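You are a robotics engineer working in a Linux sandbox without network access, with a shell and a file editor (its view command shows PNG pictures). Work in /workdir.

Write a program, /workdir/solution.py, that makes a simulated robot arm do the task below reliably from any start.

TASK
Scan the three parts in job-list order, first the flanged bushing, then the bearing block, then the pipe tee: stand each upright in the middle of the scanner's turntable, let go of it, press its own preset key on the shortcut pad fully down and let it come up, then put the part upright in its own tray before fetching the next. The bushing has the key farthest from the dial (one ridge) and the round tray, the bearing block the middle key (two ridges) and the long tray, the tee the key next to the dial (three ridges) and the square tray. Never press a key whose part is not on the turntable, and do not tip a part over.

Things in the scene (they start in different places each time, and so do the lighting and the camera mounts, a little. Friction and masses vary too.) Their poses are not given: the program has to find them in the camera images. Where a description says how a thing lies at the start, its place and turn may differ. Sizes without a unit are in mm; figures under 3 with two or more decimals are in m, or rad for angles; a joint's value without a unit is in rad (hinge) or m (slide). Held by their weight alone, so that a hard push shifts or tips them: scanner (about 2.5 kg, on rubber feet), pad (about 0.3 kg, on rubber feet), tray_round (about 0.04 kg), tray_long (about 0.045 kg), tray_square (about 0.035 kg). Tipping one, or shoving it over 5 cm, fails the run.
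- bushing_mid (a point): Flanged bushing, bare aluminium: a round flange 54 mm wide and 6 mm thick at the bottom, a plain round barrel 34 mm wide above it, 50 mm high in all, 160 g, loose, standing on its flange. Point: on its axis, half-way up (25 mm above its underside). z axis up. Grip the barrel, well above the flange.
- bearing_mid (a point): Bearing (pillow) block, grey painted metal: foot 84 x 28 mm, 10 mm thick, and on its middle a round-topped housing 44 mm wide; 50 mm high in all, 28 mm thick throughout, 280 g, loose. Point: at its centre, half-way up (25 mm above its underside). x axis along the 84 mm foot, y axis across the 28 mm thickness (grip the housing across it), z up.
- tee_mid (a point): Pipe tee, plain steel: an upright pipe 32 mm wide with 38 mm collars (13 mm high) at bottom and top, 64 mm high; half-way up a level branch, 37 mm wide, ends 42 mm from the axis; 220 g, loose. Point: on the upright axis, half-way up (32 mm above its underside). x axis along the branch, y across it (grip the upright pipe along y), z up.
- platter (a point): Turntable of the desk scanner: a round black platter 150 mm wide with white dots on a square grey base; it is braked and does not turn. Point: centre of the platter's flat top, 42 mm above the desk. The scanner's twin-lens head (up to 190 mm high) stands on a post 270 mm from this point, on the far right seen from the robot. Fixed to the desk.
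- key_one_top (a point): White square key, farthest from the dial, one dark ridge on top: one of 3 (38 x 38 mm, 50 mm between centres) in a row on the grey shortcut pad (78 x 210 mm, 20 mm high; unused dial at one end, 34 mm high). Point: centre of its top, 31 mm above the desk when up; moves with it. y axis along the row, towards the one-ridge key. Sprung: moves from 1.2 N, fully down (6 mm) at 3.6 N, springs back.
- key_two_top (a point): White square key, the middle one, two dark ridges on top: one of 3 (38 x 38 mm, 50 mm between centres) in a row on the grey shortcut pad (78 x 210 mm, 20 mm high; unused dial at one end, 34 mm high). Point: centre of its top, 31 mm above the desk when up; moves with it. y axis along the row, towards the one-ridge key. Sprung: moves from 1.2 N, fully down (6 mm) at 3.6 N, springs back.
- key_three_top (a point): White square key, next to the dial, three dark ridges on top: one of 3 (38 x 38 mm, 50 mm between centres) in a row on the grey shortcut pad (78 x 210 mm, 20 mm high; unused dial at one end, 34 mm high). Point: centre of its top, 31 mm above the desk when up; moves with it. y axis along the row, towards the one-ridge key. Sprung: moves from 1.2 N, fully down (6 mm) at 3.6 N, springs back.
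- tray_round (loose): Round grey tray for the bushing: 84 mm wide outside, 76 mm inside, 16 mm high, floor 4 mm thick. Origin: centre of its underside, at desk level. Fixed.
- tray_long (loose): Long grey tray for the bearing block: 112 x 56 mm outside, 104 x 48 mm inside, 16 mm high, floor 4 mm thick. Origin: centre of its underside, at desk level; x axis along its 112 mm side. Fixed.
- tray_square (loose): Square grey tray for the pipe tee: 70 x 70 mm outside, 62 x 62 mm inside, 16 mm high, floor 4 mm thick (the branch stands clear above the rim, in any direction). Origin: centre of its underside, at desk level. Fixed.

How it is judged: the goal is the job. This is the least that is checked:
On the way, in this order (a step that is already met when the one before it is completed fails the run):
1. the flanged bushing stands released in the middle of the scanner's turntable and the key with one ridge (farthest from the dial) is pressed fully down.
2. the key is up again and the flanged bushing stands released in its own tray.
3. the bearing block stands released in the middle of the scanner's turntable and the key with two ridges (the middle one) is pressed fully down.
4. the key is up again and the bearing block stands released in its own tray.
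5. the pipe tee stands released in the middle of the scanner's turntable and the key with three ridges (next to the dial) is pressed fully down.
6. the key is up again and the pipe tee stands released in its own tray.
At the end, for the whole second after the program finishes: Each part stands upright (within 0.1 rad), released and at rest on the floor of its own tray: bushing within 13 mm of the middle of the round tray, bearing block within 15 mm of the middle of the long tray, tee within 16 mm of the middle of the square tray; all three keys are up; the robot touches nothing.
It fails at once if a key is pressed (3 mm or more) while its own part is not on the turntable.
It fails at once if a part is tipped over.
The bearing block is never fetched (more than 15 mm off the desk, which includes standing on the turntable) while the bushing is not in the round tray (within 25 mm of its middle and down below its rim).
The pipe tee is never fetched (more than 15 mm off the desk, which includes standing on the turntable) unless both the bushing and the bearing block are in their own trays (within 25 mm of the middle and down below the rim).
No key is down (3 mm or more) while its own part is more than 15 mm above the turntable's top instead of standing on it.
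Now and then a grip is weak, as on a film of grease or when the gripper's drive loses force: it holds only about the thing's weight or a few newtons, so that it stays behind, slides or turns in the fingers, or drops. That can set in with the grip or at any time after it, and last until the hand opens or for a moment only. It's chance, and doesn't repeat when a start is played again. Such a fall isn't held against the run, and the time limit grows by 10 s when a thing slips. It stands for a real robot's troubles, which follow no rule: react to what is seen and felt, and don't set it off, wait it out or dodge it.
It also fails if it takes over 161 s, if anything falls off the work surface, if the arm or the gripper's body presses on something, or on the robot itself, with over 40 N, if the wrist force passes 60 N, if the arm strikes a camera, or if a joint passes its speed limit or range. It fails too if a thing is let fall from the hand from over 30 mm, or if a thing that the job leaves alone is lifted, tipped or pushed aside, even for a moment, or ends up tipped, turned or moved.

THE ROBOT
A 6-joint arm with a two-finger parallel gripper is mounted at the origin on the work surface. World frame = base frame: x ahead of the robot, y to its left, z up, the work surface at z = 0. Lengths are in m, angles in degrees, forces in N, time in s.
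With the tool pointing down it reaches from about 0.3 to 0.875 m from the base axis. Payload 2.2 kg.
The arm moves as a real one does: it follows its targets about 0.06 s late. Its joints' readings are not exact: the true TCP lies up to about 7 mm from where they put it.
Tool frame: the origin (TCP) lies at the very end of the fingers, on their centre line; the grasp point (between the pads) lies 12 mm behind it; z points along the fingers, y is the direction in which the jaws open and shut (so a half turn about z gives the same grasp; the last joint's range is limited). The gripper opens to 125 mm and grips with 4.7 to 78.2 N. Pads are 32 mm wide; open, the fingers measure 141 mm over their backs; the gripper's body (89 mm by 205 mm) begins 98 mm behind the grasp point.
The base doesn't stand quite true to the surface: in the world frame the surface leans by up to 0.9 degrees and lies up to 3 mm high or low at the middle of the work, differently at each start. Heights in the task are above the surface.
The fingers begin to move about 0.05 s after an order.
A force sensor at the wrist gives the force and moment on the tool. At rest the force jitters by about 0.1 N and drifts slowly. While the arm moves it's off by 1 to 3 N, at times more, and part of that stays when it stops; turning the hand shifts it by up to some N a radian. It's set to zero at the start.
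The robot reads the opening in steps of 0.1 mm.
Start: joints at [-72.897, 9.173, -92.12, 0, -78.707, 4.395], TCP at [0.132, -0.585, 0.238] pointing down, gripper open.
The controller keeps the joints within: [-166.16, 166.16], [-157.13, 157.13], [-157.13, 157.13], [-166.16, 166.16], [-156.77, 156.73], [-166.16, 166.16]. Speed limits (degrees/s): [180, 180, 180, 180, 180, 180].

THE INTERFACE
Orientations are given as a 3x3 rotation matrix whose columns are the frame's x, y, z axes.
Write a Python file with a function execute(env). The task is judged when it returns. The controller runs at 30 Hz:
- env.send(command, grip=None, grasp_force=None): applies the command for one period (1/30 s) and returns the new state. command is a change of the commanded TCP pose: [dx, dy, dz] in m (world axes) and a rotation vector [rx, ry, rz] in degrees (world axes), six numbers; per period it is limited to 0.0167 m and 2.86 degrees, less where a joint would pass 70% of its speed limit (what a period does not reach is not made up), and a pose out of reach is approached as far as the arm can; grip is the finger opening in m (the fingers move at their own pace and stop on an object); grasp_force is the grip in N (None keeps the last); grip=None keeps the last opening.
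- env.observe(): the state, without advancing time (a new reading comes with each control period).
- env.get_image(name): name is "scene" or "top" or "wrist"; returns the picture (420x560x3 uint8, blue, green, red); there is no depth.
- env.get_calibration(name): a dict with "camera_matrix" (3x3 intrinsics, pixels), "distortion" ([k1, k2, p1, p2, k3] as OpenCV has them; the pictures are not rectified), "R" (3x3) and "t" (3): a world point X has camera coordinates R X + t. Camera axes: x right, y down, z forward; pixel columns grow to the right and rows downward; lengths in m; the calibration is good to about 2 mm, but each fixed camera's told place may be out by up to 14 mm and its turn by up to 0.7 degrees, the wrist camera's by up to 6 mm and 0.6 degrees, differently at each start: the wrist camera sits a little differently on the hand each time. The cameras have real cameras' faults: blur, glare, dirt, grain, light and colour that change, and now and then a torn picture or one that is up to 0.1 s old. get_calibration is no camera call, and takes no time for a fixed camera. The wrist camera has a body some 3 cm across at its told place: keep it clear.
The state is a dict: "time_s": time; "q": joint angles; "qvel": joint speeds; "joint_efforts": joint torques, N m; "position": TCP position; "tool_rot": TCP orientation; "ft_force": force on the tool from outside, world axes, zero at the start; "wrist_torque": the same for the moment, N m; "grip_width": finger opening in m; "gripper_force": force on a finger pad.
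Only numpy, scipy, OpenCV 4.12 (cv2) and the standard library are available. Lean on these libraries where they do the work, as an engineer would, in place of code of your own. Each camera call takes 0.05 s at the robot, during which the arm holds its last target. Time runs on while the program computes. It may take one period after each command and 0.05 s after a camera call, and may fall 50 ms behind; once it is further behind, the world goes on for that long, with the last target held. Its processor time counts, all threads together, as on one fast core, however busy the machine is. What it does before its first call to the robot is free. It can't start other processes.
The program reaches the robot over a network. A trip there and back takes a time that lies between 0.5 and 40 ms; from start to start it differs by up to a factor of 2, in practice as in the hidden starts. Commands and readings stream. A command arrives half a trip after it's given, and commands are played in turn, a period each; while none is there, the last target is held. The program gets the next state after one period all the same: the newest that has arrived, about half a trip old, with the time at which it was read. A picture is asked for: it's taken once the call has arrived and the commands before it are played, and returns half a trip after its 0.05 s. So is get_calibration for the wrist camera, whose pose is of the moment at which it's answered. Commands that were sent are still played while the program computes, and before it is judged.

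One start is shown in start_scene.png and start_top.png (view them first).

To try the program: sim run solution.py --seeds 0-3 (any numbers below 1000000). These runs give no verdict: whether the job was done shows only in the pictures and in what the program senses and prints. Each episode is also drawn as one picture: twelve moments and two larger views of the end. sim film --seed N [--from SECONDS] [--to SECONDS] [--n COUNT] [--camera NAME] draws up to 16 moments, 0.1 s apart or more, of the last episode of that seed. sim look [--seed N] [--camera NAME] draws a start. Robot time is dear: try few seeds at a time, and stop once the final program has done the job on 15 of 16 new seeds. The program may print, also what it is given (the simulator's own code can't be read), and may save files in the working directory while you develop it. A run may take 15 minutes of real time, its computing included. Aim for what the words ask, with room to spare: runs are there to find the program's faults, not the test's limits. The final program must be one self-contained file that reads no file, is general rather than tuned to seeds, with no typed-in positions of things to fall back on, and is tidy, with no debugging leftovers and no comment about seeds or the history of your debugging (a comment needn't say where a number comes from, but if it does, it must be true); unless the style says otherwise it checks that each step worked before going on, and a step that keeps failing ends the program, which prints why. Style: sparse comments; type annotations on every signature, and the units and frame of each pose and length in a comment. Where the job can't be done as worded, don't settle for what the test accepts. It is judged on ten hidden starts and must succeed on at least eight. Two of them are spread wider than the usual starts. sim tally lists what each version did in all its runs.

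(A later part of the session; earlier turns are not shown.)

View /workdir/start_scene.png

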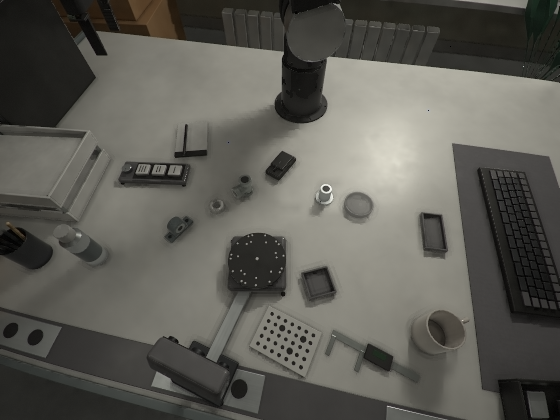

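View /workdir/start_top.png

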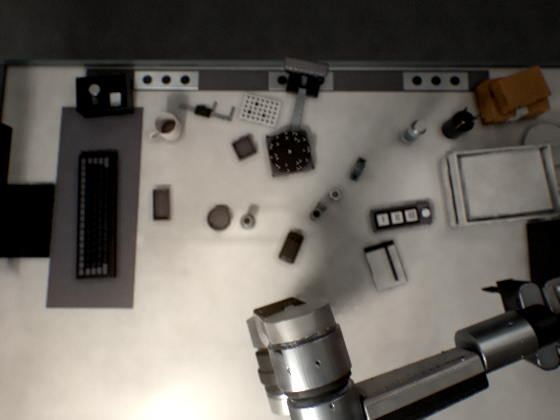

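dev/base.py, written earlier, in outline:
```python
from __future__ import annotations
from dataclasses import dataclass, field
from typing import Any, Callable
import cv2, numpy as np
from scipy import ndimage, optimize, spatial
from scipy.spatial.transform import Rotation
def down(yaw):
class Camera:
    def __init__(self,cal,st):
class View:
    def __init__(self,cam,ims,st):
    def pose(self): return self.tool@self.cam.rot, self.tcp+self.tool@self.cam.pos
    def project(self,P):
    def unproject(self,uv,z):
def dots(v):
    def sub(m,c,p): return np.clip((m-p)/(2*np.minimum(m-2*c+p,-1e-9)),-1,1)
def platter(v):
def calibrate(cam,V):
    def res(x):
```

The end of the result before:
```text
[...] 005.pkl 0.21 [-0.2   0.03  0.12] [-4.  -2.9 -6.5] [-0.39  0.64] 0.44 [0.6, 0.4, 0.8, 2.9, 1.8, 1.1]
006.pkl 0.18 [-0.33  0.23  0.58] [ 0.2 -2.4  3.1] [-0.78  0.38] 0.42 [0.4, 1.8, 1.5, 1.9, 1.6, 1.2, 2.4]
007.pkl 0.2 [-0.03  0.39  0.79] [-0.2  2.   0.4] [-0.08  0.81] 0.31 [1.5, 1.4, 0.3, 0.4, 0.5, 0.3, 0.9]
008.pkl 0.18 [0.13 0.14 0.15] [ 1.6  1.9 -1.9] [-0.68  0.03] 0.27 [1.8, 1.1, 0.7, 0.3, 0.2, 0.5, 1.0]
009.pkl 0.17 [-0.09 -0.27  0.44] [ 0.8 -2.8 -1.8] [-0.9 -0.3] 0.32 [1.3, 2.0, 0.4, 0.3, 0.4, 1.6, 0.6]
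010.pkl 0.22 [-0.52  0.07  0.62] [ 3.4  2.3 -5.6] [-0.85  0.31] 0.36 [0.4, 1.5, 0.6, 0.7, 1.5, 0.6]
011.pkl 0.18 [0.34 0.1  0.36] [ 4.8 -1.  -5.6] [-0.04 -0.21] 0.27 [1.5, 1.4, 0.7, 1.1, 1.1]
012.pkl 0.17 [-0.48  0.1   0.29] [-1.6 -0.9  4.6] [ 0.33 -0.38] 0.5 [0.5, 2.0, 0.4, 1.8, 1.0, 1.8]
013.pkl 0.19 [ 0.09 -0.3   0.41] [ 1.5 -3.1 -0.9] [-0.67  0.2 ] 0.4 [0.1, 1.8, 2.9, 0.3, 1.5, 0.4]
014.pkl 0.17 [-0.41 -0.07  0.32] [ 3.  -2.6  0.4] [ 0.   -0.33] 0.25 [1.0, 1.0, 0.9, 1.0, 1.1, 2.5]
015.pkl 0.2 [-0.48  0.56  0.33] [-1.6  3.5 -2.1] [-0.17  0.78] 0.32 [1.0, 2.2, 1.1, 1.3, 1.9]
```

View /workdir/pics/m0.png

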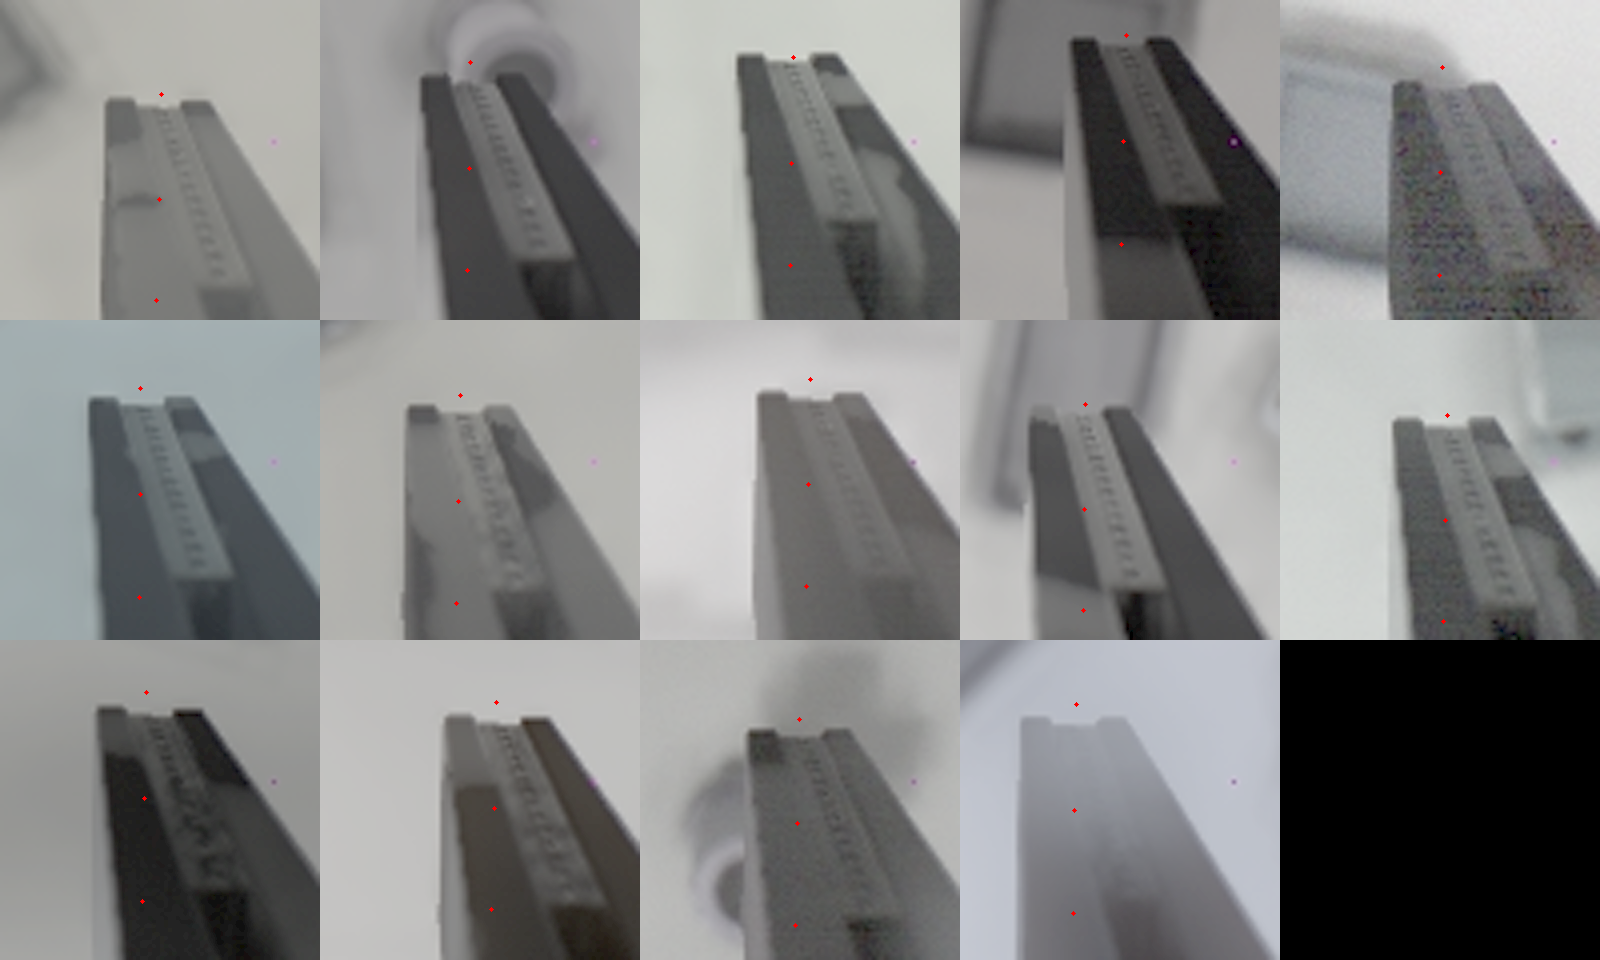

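```bash
cd /workdir/dev; cat > t3.py <<'E'
from base import *
import glob,time
T=[]
X,Y=np.meshgrid(np.arange(1.0,.22,-.002),np.arange(.62,-.72,-.002),indexing='ij')
for f in sorted(glob.glob('../data/s0*'))[:6]:
    cam,V,D=load(f); C,x,e,obs=calibrate(cam,V)
    P=np.dstack([X,Y,X*0+C[2]-.042+.016]); S=0;W=1e-6
    m=np.zeros((420,560),'u1'); m[2:320,2:-2]=1; cv2.fillPoly(m,[np.array([[290,210],[345,210],[410,330],[290,330]])],0); m=np.minimum(cv2.distanceTransform(m,2,3),40)
    for v in V:
        uv=v.project(P).astype('f4'); w=cv2.remap(m,uv,None,1); S=S+w*cv2.remap(v.log-np.median(v.log[:300]),uv,None,1); W=W+w
    im=np.clip(np.exp(S/W)*160,0,255).astype('u1'); im[::50,:]//=2; im[:,10::50]//=2; T.append(im)
cv2.imwrite('../pics/m0.png',np.vstack([np.hstack(T[i:i+2]) for i in (0,2,4)]))
T=[]
for f in sorted(glob.glob('../data/s0*'))[:9]:
    import pickle
    im=pickle.load(open(f,'rb'))[7]['ims'][0][:350]; T.append(im)
cv2.imwrite('../pics/m1.png',np.vstack([np.hstack(T[i:i+3]) for i in (0,3,6)]))
E
python3 t3.py; cd ..; sim film --seed 6 --from 3 --to 18 --n 12 --camera wrist
```

View /workdir/pics/m0.png

View /workdir/pics/m1.png

```text
picture: /workdir/pics/part_0_6.png
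```

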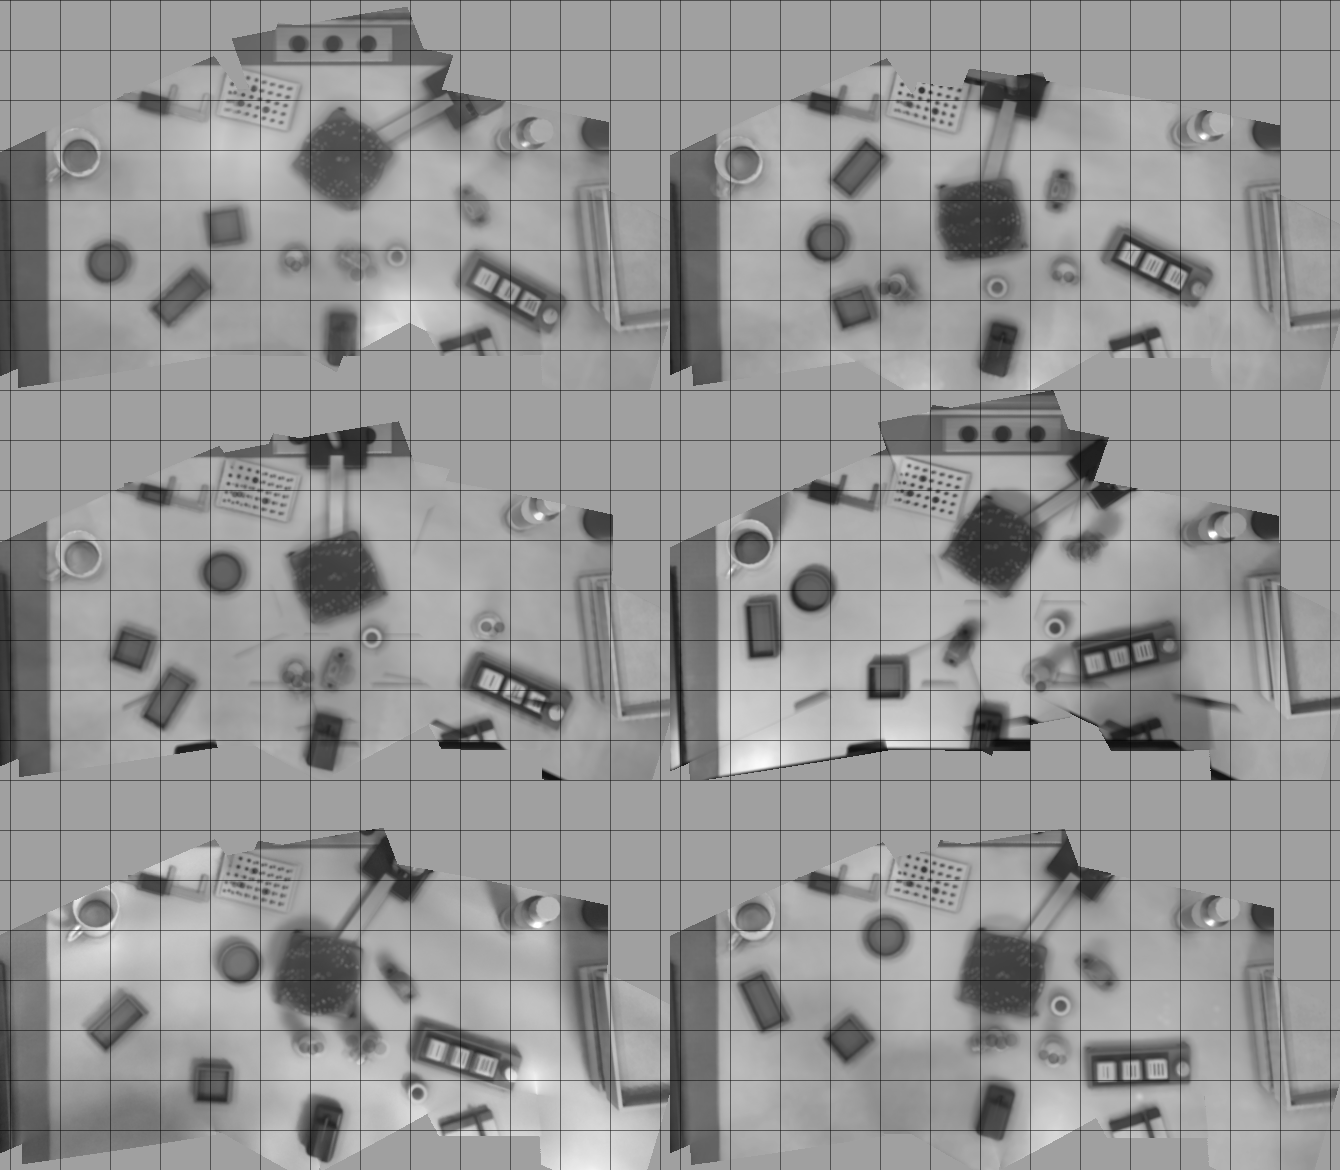

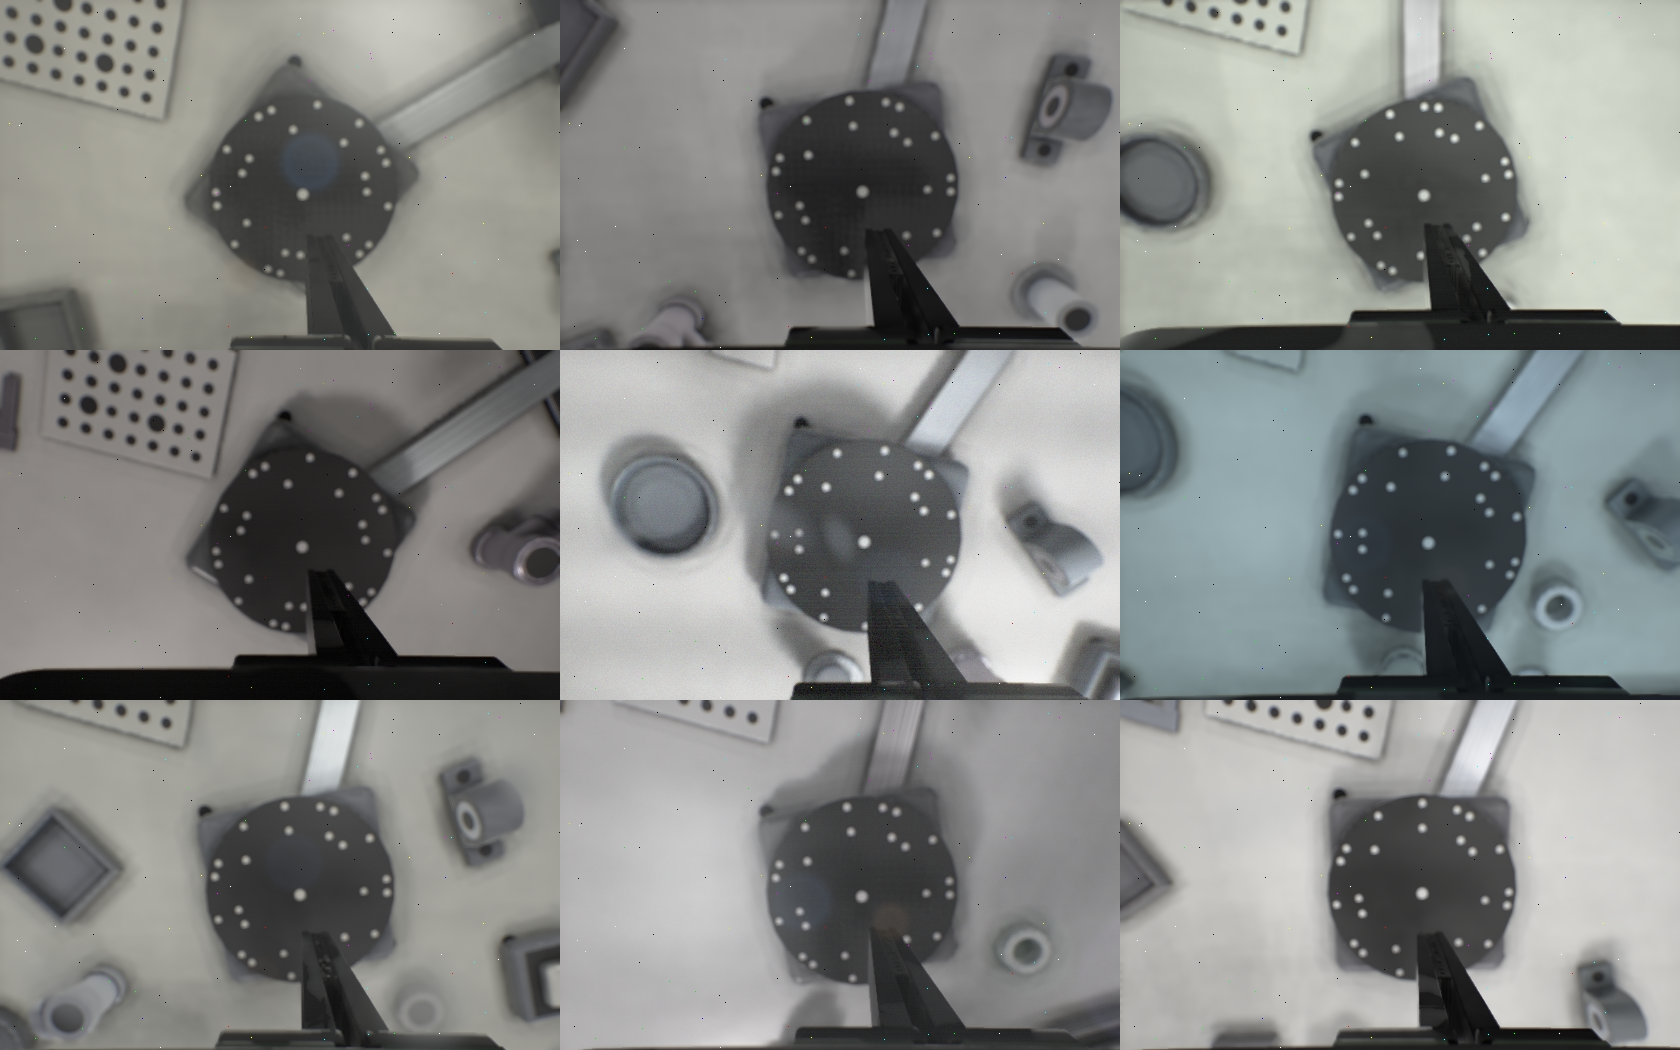

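```bash
cd /workdir/dev; cat > vision.py <<'E'
"""Scan three parts on a turntable and put each into its own tray.

Units and frames: lengths are in m, angles in rad, forces in N and times in s, in the world
(robot base) frame, unless a comment says otherwise. A pose is [x, y, z, yaw]: the centre of an
upright thing's underside and the heading of its x axis. The hand always points down; its yaw is
the heading of the tool's x axis. Pixels are (column, row).
"""
from __future__ import annotations

import itertools
from typing import Any, Callable, NamedTuple, Sequence

import cv2
import numpy as np
from scipy import optimize, spatial
from scipy.spatial.transform import Rotation

Array = np.ndarray
State = dict[str, Any]

UP = np.array([0.0, 0.0, 1.0])
PLATTER_TOP = 0.042  # m above the desk
KEY_TOP = 0.031  # m above the desk
TRAY_FLOOR = 0.004  # m above the desk


class StepFailed(Exception):
    """A step that cannot be completed."""


def turn(yaw: float) -> Array:
    """Rotation by yaw (rad) about world z."""
    c, s = np.cos(yaw), np.sin(yaw)
    return np.array([[c, -s, 0.0], [s, c, 0.0], [0.0, 0.0, 1.0]])


def wrap(angle: float, period: float = 2 * np.pi) -> float:
    """The equivalent angle (rad) nearest to zero."""
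    return (angle + period / 2) % period - period / 2


def placed(points: Array, pose: Array) -> Array:
    """Points (m) taken from the frame of a pose to the world frame."""
    return points @ turn(pose[3]).T + pose[:3]


# ---------------------------------------------------------------- shapes of the things

DARK, EITHER, LIGHT = 1, 0, -1


class Shape(NamedTuple):
    corners: Array  # m, the thing's frame; the shape is their convex hull
    tone: int = EITHER  # compared with what surrounds it
    weight: float = 1.0


class Model(NamedTuple):
    shapes: list[Shape]  # later ones hide earlier ones
    marks: list[Shape]  # flat and at one height: what the coarse search looks for
    period: float  # rad of yaw after which it looks the same, 0 if round
    marks_turn: bool  # whether the marks show the yaw


def box(length: float, width: float, low: float, high: float, x: float = 0, y: float = 0) -> Array:
    """Corners (m) of a box given in mm, in the thing's frame."""
    sides = (x - length / 2, x + length / 2), (y - width / 2, y + width / 2), {low, high}
    return np.array(list(itertools.product(*sides))) / 1000


def drum(width: float, low: float, high: float, x: float = 0, y: float = 0) -> Array:
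    """Rim points (m) of an upright cylinder given in mm, in the thing's frame."""
    return np.array([(x + width / 2 * np.cos(a), y + width / 2 * np.sin(a), z)
                     for a in np.arange(24) * np.pi / 12 for z in {low, high}]) / 1000


def tray(body: Callable[..., Array], size: Sequence[float], period: float) -> Model:
    """A tray of the given outer size (mm) with 4 mm walls; period in rad."""
    opening = Shape(body(*[side - 8 for side in size], 16, 16), EITHER, 0.5)
    return Model([Shape(body(*size, 0, 16), DARK), opening],
                 [Shape(body(*size, 16, 16), DARK)], period, period > 0)


BUSHING_BORE = Shape(drum(21, 50, 50), DARK, 2)
TEE_BORE = Shape(drum(26, 64, 64), DARK, 2)
BOLT_HOLES = [Shape(drum(10, 10, 10, x), DARK, 2) for x in (-33, 33)]
KEYS = [Shape(box(38, 38, 31, 31, 0, y), LIGHT) for y in (50, 0, -50)]
DIAL = (0, -103)  # mm, pad frame (origin under the middle key)
MODELS = {
    "pad": Model([Shape(box(78, 210, 0, 20, 0, -22), DARK),
                  Shape(drum(30, 34, 34, *DIAL), LIGHT), *KEYS],
                 KEYS, 2 * np.pi, True),
    "long tray": tray(box, (112, 56), np.pi),
    "round tray": tray(drum, (84,), 0),
    "square tray": tray(box, (70, 70), np.pi / 2),
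    "tee": Model([Shape(drum(38, 0, 13)), Shape(drum(37, 29, 42, 0, 32)[:, [2, 0, 1]]),
                  Shape(drum(32, 13, 51), EITHER, 0.3), Shape(drum(38, 51, 64)), TEE_BORE],
                 [TEE_BORE], 2 * np.pi, False),
    "bushing": Model([Shape(drum(54, 0, 6)), Shape(drum(34, 6, 50)), BUSHING_BORE],
                     [BUSHING_BORE], 0, False),
    "bearing": Model([Shape(box(84, 28, 0, 10), DARK), *BOLT_HOLES,
                      Shape(np.r_[box(44, 28, 10, 28), drum(44, -14, 14, 0, 28)[:, [0, 2, 1]]])],
                     [Shape(box(84, 28, 10, 10), DARK), *BOLT_HOLES], np.pi, True),
    "nut": Model([Shape(drum(42, 0, 22)), Shape(drum(22, 22, 22), DARK, 2)],
                 [Shape(drum(22, 22, 22), DARK)], 0, False),
}


def outline(flat: Array, corners: Array, spacing: float) -> tuple[Array, Array, Array]:
    """Evenly spaced points on the outline of corners whose 2D images are `flat`.

    Returns the points (as the corners), their outward 2D normals and the outline's half-planes;
    these and the spacing are in the unit of `flat`.
    """
    order = cv2.convexHull(flat.astype(np.float32), returnPoints=False).ravel()
    after = np.roll(order, -1)
    sides = flat[after] - flat[order]
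    lengths = np.linalg.norm(sides, axis=1)
    normals = sides[:, ::-1] * [1, -1] / lengths[:, None]
    ends = np.cumsum(lengths)
    along = np.arange(spacing / 2, ends[-1], spacing)
    side = np.searchsorted(ends, along)
    rest = ((ends[side] - along) / lengths[side])[:, None]
    points = corners[order[side]] * rest + corners[after[side]] * (1 - rest)
    return points, normals[side], np.c_[normals, (normals * flat[order]).sum(1)]


# ---------------------------------------------------------------- the wrist camera

class Camera:
    def __init__(self, calibration: dict[str, Array], state: State) -> None:
        self.matrix = np.asarray(calibration["camera_matrix"])  # pixels
        self.distortion = np.asarray(calibration["distortion"])
        to_tool, to_world = state["tool_rot"].T, np.asarray(calibration["R"]).T
        self.rot = to_tool @ to_world  # tool frame
        self.pos = to_tool @ (-to_world @ calibration["t"] - state["position"])  # m, tool frame


class View:
    """A wrist picture and the hand's pose when it was taken."""

    def __init__(self, camera: Camera, frames: list[Array], state: State) -> None:
        self.camera = camera
        self.tcp, self.tool, self.opening = state["position"], state["tool_rot"], state["grip_width"]
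        grey = np.sort([cv2.cvtColor(frame, cv2.COLOR_BGR2GRAY) for frame in frames], axis=0)
        self.log = np.log(cv2.medianBlur(grey[len(frames) // 2], 3) + np.float32(8))
        self.edges = soft_gradient(cv2.GaussianBlur(self.log, (0, 0), 0.8), 0.04)

    def eye(self) -> tuple[Array, Array]:
        """The camera's orientation and position (m), world frame."""
        return self.tool @ self.camera.rot, self.tcp + self.tool @ self.camera.pos

    def project(self, points: Array) -> Array:
        """Pixels of world points (m)."""
        rot, eye = self.eye()
        local = (points - eye) @ rot
        flat = local[..., :2] / np.maximum(local[..., 2:], 0.01)
        r2 = np.minimum(flat[..., :1] ** 2 + flat[..., 1:] ** 2, 2)
        k, matrix = self.camera.distortion, self.camera.matrix
        return flat * (1 + r2 * (k[0] + r2 * k[1])) * matrix.diagonal()[:2] + matrix[:2, 2]

    def unproject(self, pixels: Array, z: float) -> Array:
        """World points (m) at height z (m, world) that are seen at the pixels."""
        rot, eye = self.eye()
        flat = cv2.undistortPoints(pixels[:, None], self.camera.matrix, self.camera.distortion)
        rays = np.c_[flat[:, 0], np.ones(len(flat))] @ rot.T
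        return eye + rays * (z - eye[2]) / rays[:, 2:]

    def clear(self) -> Array:
        """1 at the pixels that the hand does not hide, else 0."""
        half = self.opening * 500  # mm; the boxes are in the tool frame
        solids = [box(94, 230, -125, -106)]
        solids += [np.r_[box(36, 13, 2, 2, 0, s * (half + 4)), box(40, 30, -110, -110, 0, s * (half + 12))]
                   for s in (-1, 1)]
        mask = np.zeros(self.log.shape, np.float32)
        mask[3:-3, 3:-3] = 1
        for solid in solids:
            pixels = self.project(solid @ self.tool.T + self.tcp).astype(np.int32)
            cv2.fillConvexPoly(mask, cv2.convexHull(pixels), 0)
        return mask


def soft_gradient(image: Array, knee: float) -> Array:
    """Gradient vectors whose length levels off at 1 above `knee` (per pixel)."""
    dx, dy = (cv2.Sobel(image, cv2.CV_32F, *order, scale=1 / 8) for order in ((1, 0), (0, 1)))
    size = cv2.magnitude(dx, dy) + knee
    return cv2.merge([dx / size, dy / size])


def sample(image: Array, pixels: Array) -> Array:
    return cv2.remap(image, pixels.astype(np.float32), None, cv2.INTER_LINEAR)


def platter_dots(view: View) -> tuple[float, Array]:
    """Strength and pixels of the best ring of white dots about a centre dot, the centre first."""
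    sigma = 0.002 * view.camera.matrix[0, 0] / (view.eye()[1][2] - PLATTER_TOP)  # pixels
    smooth = cv2.GaussianBlur(view.log, (0, 0), 0.8 * sigma)
    xx, yy, xy = (cv2.Sobel(smooth, cv2.CV_32F, *order) / 4 for order in ((2, 0), (0, 2), (1, 1)))
    peak = -(xx + yy) / 2
    blob = (peak - np.hypot((xx - yy) / 2, xy)) * sigma ** 2 * view.clear()
    row, col = np.nonzero((blob == cv2.dilate(blob, np.ones((5, 5)))) & (blob > 0.04))
    if len(row) == 0:
        return 0.0, np.zeros((1, 2))
    before = np.c_[peak[row, col - 1], peak[row - 1, col]]
    after = np.c_[peak[row, col + 1], peak[row + 1, col]]
    bend = np.minimum(before + after - 2 * peak[row, col, None], -1e-9)
    pixels = np.c_[col, row] + np.clip((before - after) / (2 * bend), -1, 1)
    points = view.unproject(pixels, PLATTER_TOP)
    gaps = spatial.distance.cdist(points, points)  # m
    ring = (gaps > 0.044) & (gaps < 0.072)
    strength = (ring - 2 * ((gaps > 0) & (gaps < 0.04))) @ blob[row, col]
    centre = strength.argmax()
    return float(strength[centre]), np.r_[pixels[[centre]], pixels[ring[centre]]]


def rough_platter(views: list[View]) -> Array:
    """The platter's dots (m, world), the centre first, from the view that shows them best."""
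    (_, pixels), view = max(((platter_dots(v), v) for v in views), key=lambda found: found[0][0])
    if len(pixels) < 14:
        raise StepFailed("the turntable was not found")
    return view.unproject(pixels, PLATTER_TOP)


def calibrate(camera: Camera, views: list[View], dots: Array) -> Array:
    """Bundle-adjust the camera's mount on the dots; returns the platter's centre (m, world)."""
    pattern = spatial.cKDTree(dots - dots[0])
    seen = []
    for view in views:
        pixels = platter_dots(view)[1]
        points = view.unproject(pixels, PLATTER_TOP)
        miss, index = pattern.query(points - points[0])
        good = miss < 0.004
        if np.linalg.norm(points[0] - dots[0]) < 0.03 and good.sum() >= max(10, 0.6 * len(good)):
            seen.append((view, index[good], pixels[good]))
    if len(seen) < 3:
        raise StepFailed("too few views of the turntable's dots to calibrate the wrist camera")
    rot, pos = camera.rot, camera.pos

    def misfit(x: Array) -> Array:
        # x: mount turn (rad) and shift (m), tool frame; platter height (m), slope; dot shifts (m)
        camera.rot = Rotation.from_rotvec(x[:3]).as_matrix() @ rot
        camera.pos = pos + [x[3], x[4], 0]
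        moved = dots + np.c_[x[8:].reshape(-1, 2), x[5] + pattern.data[:, :2] @ x[6:8]]
        errors = [(view.project(moved[index]) - pixels).ravel() for view, index, pixels in seen]
        return np.concatenate([*errors, x[:3] / 0.01, x[3:5] / 0.006])

    best = optimize.least_squares(misfit, np.zeros(8 + 2 * len(dots)), loss="soft_l1",
                                  x_scale=0.001, max_nfev=20).x
    if np.median(np.abs(misfit(best))) > 1.5:
        raise StepFailed("the wrist camera's calibration does not fit the pictures")
    return dots[0] + best[[8, 9, 5]]


# ---------------------------------------------------------------- finding things

class Mosaic:
    """The views' edges, averaged on level planes: only what lies in a plane stays sharp."""

    CELL = 0.002  # m
    AREA = (0.24, -0.60), (0.84, 0.60)  # m, world: corners of the desk area that is searched

    def __init__(self, views: list[View], floor: float) -> None:
        self.views, self.floor = views, floor  # floor: m, world z that things stand on
        self.masks = [cv2.erode(view.clear(), np.ones((7, 7))) for view in views]
        self.grid = np.dstack(np.meshgrid(*(np.arange(a, b, self.CELL) for a, b in zip(*self.AREA))))
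        self.layers: dict[float, Array] = {}

    def layer(self, height: float) -> Array:
        """Mean edge vectors (world axes) at a height (m) above the floor."""
        if height not in self.layers:
            points = np.insert(self.grid, 2, self.floor + height, axis=2)
            total, count = np.float32(0), np.float32(0.3)
            for view, mask in zip(self.views, self.masks):
                pixels = view.project(points)
                seen = sample(mask, pixels)[..., None]
                total = total + soft_gradient(sample(view.log, pixels), 0.08) * seen
                count = count + seen
            self.layers[height] = cv2.GaussianBlur(total / count, (0, 0), 0.7)
        return self.layers[height]

    def candidates(self, model: Model, taken: list[Array], count: int) -> list[Array]:
        """The poses that best match the model's marks, outside the taken footprints (m, world)."""
        layer = cv2.split(self.layer(model.marks[0].corners[0, 2]))
        yaws = np.arange(0, min(model.period, np.pi) - 0.01, np.pi / 20) if model.marks_turn else [0.0]
        reach = int(max(np.linalg.norm(m.corners[:, :2], axis=1).max() for m in model.marks) / self.CELL) + 2
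        scores = []
        for yaw in yaws:
            kernel = np.zeros((2 * reach + 1, 2 * reach + 1, 2), np.float32)
            for mark in model.marks:
                cells = (mark.corners @ turn(yaw).T)[:, :2] / self.CELL + reach
                points, normals, _ = outline(cells, cells, 0.25)
                col, row = np.rint(points).astype(int).T
                np.add.at(kernel, (row, col), normals * mark.tone * mark.weight)
            scores.append(sum(cv2.filter2D(a, -1, b) for a, b in zip(layer, cv2.split(kernel))))
        best = np.max(scores, axis=0)
        for footprint in taken:
            cells = (footprint[:, :2] - self.AREA[0]) / self.CELL
            cv2.fillConvexPoly(best, cv2.convexHull(cells.astype(np.int32)), 0)
        poses = []
        for _ in range(count):
            col, row = cv2.minMaxLoc(best)[3]
            yaw = yaws[int(np.argmax([score[row, col] for score in scores]))]
            poses.append(np.r_[self.grid[row, col], self.floor, yaw])
            cv2.circle(best, (col, row), 8, 0, -1)
        return poses


class Match(NamedTuple):
    score: float  # 0: no edges where the model has them, 1: strong edges everywhere
    pose: Array


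class Fitter:
    """Fits a model's pose to the edges in several views at once."""

    def __init__(self, views: list[View]) -> None:
        self.views = [(view, view.clear()) for view in views]

    def scorer(self, model: Model, pose: Array) -> Callable[[Array], Array]:
        """A function that scores rows of small changes (m, rad) of the pose."""
        terms = []
        for view, mask in self.views:
            if np.any(np.abs(view.project(pose[:3]) - view.camera.matrix[:2, 2]) > (310, 240)):
                continue
            rows = np.zeros((0, 9))  # world point, pixel, normal, tone, weight
            for shape in model.shapes:
                corners = placed(shape.corners, pose)
                points, normals, planes = outline(view.project(corners), corners, 2.5)
                shown = (rows[:, 3:5] @ planes[:, :2].T - planes[:, 2]).max(1) > 0
                traits = np.tile([shape.tone, shape.weight], (len(points), 1))
                rows = np.vstack([rows[shown], np.hstack([points, view.project(points), normals, traits])])
            rows = rows[sample(mask, rows[None, :, 3:5])[0] > 0.99]
            if len(rows):
                moves = [*np.eye(3), np.cross(UP, rows[:, :3] - pose[:3])]
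                slopes = [(view.project(rows[:, :3] + 1e-4 * m) - rows[:, 3:5]).ravel() / 1e-4 for m in moves]
                terms.append((view, rows, np.array(slopes)))

        def score(changes: Array) -> Array:
            total, weight = np.zeros(len(changes)), 30.0  # the head start discounts mere glimpses
            for view, rows, slopes in terms:
                edge = sample(view.edges, rows[:, 3:5] + (changes @ slopes).reshape(len(changes), -1, 2))
                across = edge[..., 0] * rows[:, 5] + edge[..., 1] * rows[:, 6]
                along = edge[..., 0] * rows[:, 6] - edge[..., 1] * rows[:, 5]
                fit = np.where(rows[:, 7] == EITHER, np.abs(across), across * rows[:, 7])
                total += (np.maximum(fit, 0) - 0.7 * np.abs(along)) @ rows[:, 8]
                weight += rows[:, 8].sum()
            return total / weight

        return score

    def refine(self, model: Model, pose: Array, free_height: bool) -> Match:
        """Climb from a pose to the best one nearby."""
        radius = max(np.abs(shape.corners[:, :2]).max() for shape in model.shapes)  # m
        axes = [(0, -1, 1) if free else (0,) for free in (True, True, free_height, model.period > 0)]
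        pattern = np.array(list(itertools.product(*axes))) * [1, 1, 1, 1 / radius]
        for steps in ((0.003, 0.002, 0.002, 0.001), (0.001, 0.001, 0.0005, 0.0003)):  # m
            score, change = self.scorer(model, pose), np.zeros(4)
            for step in steps:
                values = score(change + pattern * step)
                change = change + pattern[values.argmax()] * step
            pose = pose + change
        return Match(float(values.max()), pose)

    def fit(self, model: Model, pose: Array, free_height: bool) -> Match:
        """Refine a pose, after trying the yaws that the model's marks cannot tell apart."""
        stride = np.pi if model.marks_turn else np.pi / 12  # rad
        starts = [pose + [0, 0, 0, yaw] for yaw in np.arange(0, max(model.period - 0.01, 0.01), stride)]
        nudges = np.array(list(itertools.product((-0.002, 0, 0.002), (-0.002, 0, 0.002), (0,), (0,))))
        if len(starts) > 2:
            starts.sort(key=lambda start: -self.scorer(model, start)(nudges).max())
        return max((self.refine(model, start, free_height) for start in starts[:2]), key=lambda m: m.score)


def solid(name: str, pose: Array) -> Array:
    """All corners (m, world) of a thing at a pose."""
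    return placed(np.vstack([shape.corners for shape in MODELS[name].shapes]), pose)
E
cat > util.py <<'E'
from vision import *
import pickle,glob,time,sys
np.set_printoptions(suppress=True,linewidth=200)
cv2.setNumThreads(1)
def load(f):
    D=pickle.load(open(f,'rb')); cam=Camera(D[0]['cal'],D[0]['st2']); V=[View(cam,d['ims'],d['st']) for d in D]
    return cam,V,calibrate(cam,V,rough_platter(V[:6]))
def crop(V,name,pose,size=200,draw=True):
    c=pose[:3]+[0,0,.02]
    v=min(V,key=lambda v:np.linalg.norm(v.project(c)-[260,130])); u=v.project(c)
    h=np.abs(v.project(solid(name,pose))-u).max()*1.4; k=size/2/h
    M=np.array([[k,0,size/2-k*u[0]],[0,k,size/2-k*u[1]]]); im=cv2.warpAffine(np.exp(v.log),M,(size,size),flags=cv2.INTER_CUBIC)
    im=cv2.cvtColor(np.clip(im/im.max()*255,0,255).astype('u1'),cv2.COLOR_GRAY2BGR)
    for s in MODELS[name].shapes*draw:
        p=(v.project(placed(s.corners,pose))-u)*k+size/2
        for q in outline(p,p,6)[0]: cv2.circle(im,tuple(np.rint(q).astype(int)),0,(0,0,255),2 if 0 else 1)
    return im
E
cat > t4.py <<'E'
from util import *
from multiprocessing import Pool
def job(f):
    t=time.process_time(); cam,V,C=load(f); M=Mosaic(V,C[2]-.042); F=Fitter(V); taken=[placed(drum(150,0,0),np.r_[C,0])]; out=f[-7:-4]; row=[];R={}
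    for n,m in MODELS.items():
        ms=[F.fit(m,p,True) for p in M.candidates(m,taken,4)]; i=int(np.argmax([a.score for a in ms])); b=ms[i]
        o=max([a.score for a in ms if np.linalg.norm(a.pose[:2]-b.pose[:2])>.01])
        taken.append(solid(n,b.pose)); out+=f' |{n[:4]} {i} {b.score:.2f}/{o:.2f} z{(b.pose[2]-M.floor)*1000:+.0f}'; row.append(crop(V,n,b.pose)); R[n]=b.pose
    print(out,round(time.process_time()-t,1)); return np.hstack(row),R
fs=sorted(glob.glob('../data/s0*'))
T,R=zip(*Pool(4).map(job,fs)); pickle.dump(dict(zip(fs,R)),open('../data/poses','wb'))
cv2.imwrite('../pics/m0.png',np.vstack(T[:7]));cv2.imwrite('../pics/m1.png',np.vstack(T[7:]))
E
OMP_NUM_THREADS=1 python3 t4.py | sort
```

View /workdir/pics/m0.png

View /workdir/pics/m1.png

```text
002 |pad 0 0.48/0.27 z-7 |long 3 0.30/0.25 z-9 |roun 0 0.46/0.30 z+2 |squa 0 0.41/0.28 z+10 |tee 1 0.28/0.28 z-11 |bush 0 0.25/0.23 z+7 |bear 0 0.33/0.23 z-5 |nut 0 0.38/0.16 z-10 3.1
003 |pad 0 0.57/0.41 z-6 |long 0 0.48/0.33 z-1 |roun 0 0.47/0.25 z-1 |squa 0 0.42/0.32 z+2 |tee 0 0.36/0.27 z-7 |bush 0 0.41/0.17 z-4 |bear 0 0.44/0.26 z-2 |nut 2 0.17/0.17 z+1 3.3
004 |pad 0 0.16/0.12 z-6 |long 0 0.25/0.23 z+5 |roun 0 0.51/0.31 z-3 |squa 0 0.42/0.31 z-5 |tee 0 0.36/0.25 z+2 |bush 0 0.43/0.19 z+0 |bear 0 0.28/0.26 z-5 |nut 0 0.50/0.26 z-5 3.2
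005 |pad 0 0.57/0.45 z-4 |long 0 0.52/0.37 z+0 |roun 0 0.53/0.37 z+4 |squa 0 0.45/0.32 z+7 |tee 0 0.45/0.17 z-1 |bush 1 0.26/0.18 z-11 |bear 0 0.47/0.27 z+1 |nut 2 0.17/0.16 z-5 2.9
006 |pad 0 0.45/0.31 z+4 |long 0 0.41/0.36 z+2 |roun 0 0.48/0.34 z-2 |squa 0 0.41/0.28 z+6 |tee 0 0.41/0.26 z-3 |bush 1 0.35/0.29 z-2 |bear 0 0.43/0.22 z-1 |nut 0 0.22/0.13 z-9 3.2
007 |pad 0 0.53/0.37 z-3 |long 0 0.51/0.37 z+2 |roun 0 0.53/0.31 z+1 |squa 0 0.43/0.31 z+5 |tee 0 0.36/0.18 z+1 |bush 0 0.41/0.16 z-7 |bear 0 0.35/0.23 z-4 |nut 0 0.50/0.20 z-9 3.1
008 |pad 0 0.50/0.36 z-3 |long 0 0.43/0.22 z-7 |roun 2 0.42/0.30 z+2 |squa 3 0.43/0.28 z-4 |tee 0 0.39/0.29 z+0 |bush 0 0.47/0.30 z+1 |bear 0 0.38/0.16 z-1 |nut 0 0.47/0.17 z-7 3.2
009 |pad 0 0.50/0.41 z+1 |long 0 0.49/0.21 z-0 |roun 0 0.48/0.32 z-5 |squa 0 0.42/0.29 z+8 |tee 0 0.16/0.15 z+7 |bush 0 0.41/0.16 z-2 |bear 0 0.32/0.24 z+2 |nut 0 0.48/0.13 z-7 3.0
010 |pad 0 0.51/0.42 z-0 |long 0 0.45/0.37 z-3 |roun 0 0.48/0.33 z+3 |squa 0 0.47/0.31 z-2 |tee 1 0.18/0.18 z-4 |bush 0 0.42/0.26 z+3 |bear 0 0.28/0.27 z-9 |nut 0 0.44/0.30 z-6 2.8
011 |pad 0 0.51/0.39 z+1 |long 0 0.50/0.29 z-7 |roun 0 0.56/0.24 z-3 |squa 0 0.29/0.19 z-6 |tee 0 0.39/0.27 z-1 |bush 0 0.44/0.20 z+1 |bear 0 0.38/0.19 z-1 |nut 0 0.47/0.21 z-8 3.1
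012 |pad 0 0.61/0.48 z-3 |long 0 0.53/0.41 z+3 |roun 0 0.54/0.40 z-3 |squa 0 0.45/0.42 z+1 |tee 0 0.41/0.27 z-2 |bush 0 0.42/0.34 z+2 |bear 0 0.38/0.27 z+1 |nut 0 0.48/0.19 z-8 2.9
013 |pad 0 0.58/0.46 z-0 |long 0 0.55/0.23 z+1 |roun 0 0.53/0.39 z-2 |squa 0 0.50/0.30 z+3 |tee 0 0.38/0.17 z+3 |bush 0 0.37/0.17 z+0 |bear 0 0.40/0.19 z-2 |nut 0 0.47/0.16 z-8 3.2
014 |pad 0 0.60/0.46 z-2 |long 0 0.50/0.21 z-6 |roun 0 0.51/0.30 z-2 |squa 0 0.31/0.17 z-6 |tee 0 0.39/0.26 z-9 |bush 0 0.44/0.30 z-2 |bear 0 0.41/0.16 z+1 |nut 0 0.50/0.18 z-9 3.0
015 |pad 0 0.62/0.51 z-3 |long 0 0.52/0.31 z+3 |roun 0 0.52/0.34 z-0 |squa 0 0.48/0.30 z+5 |tee 0 0.35/0.27 z+0 |bush 0 0.38/0.26 z-0 |bear 0 0.42/0.26 z-3 |nut 0 0.46/0.18 z-10 3.1
```

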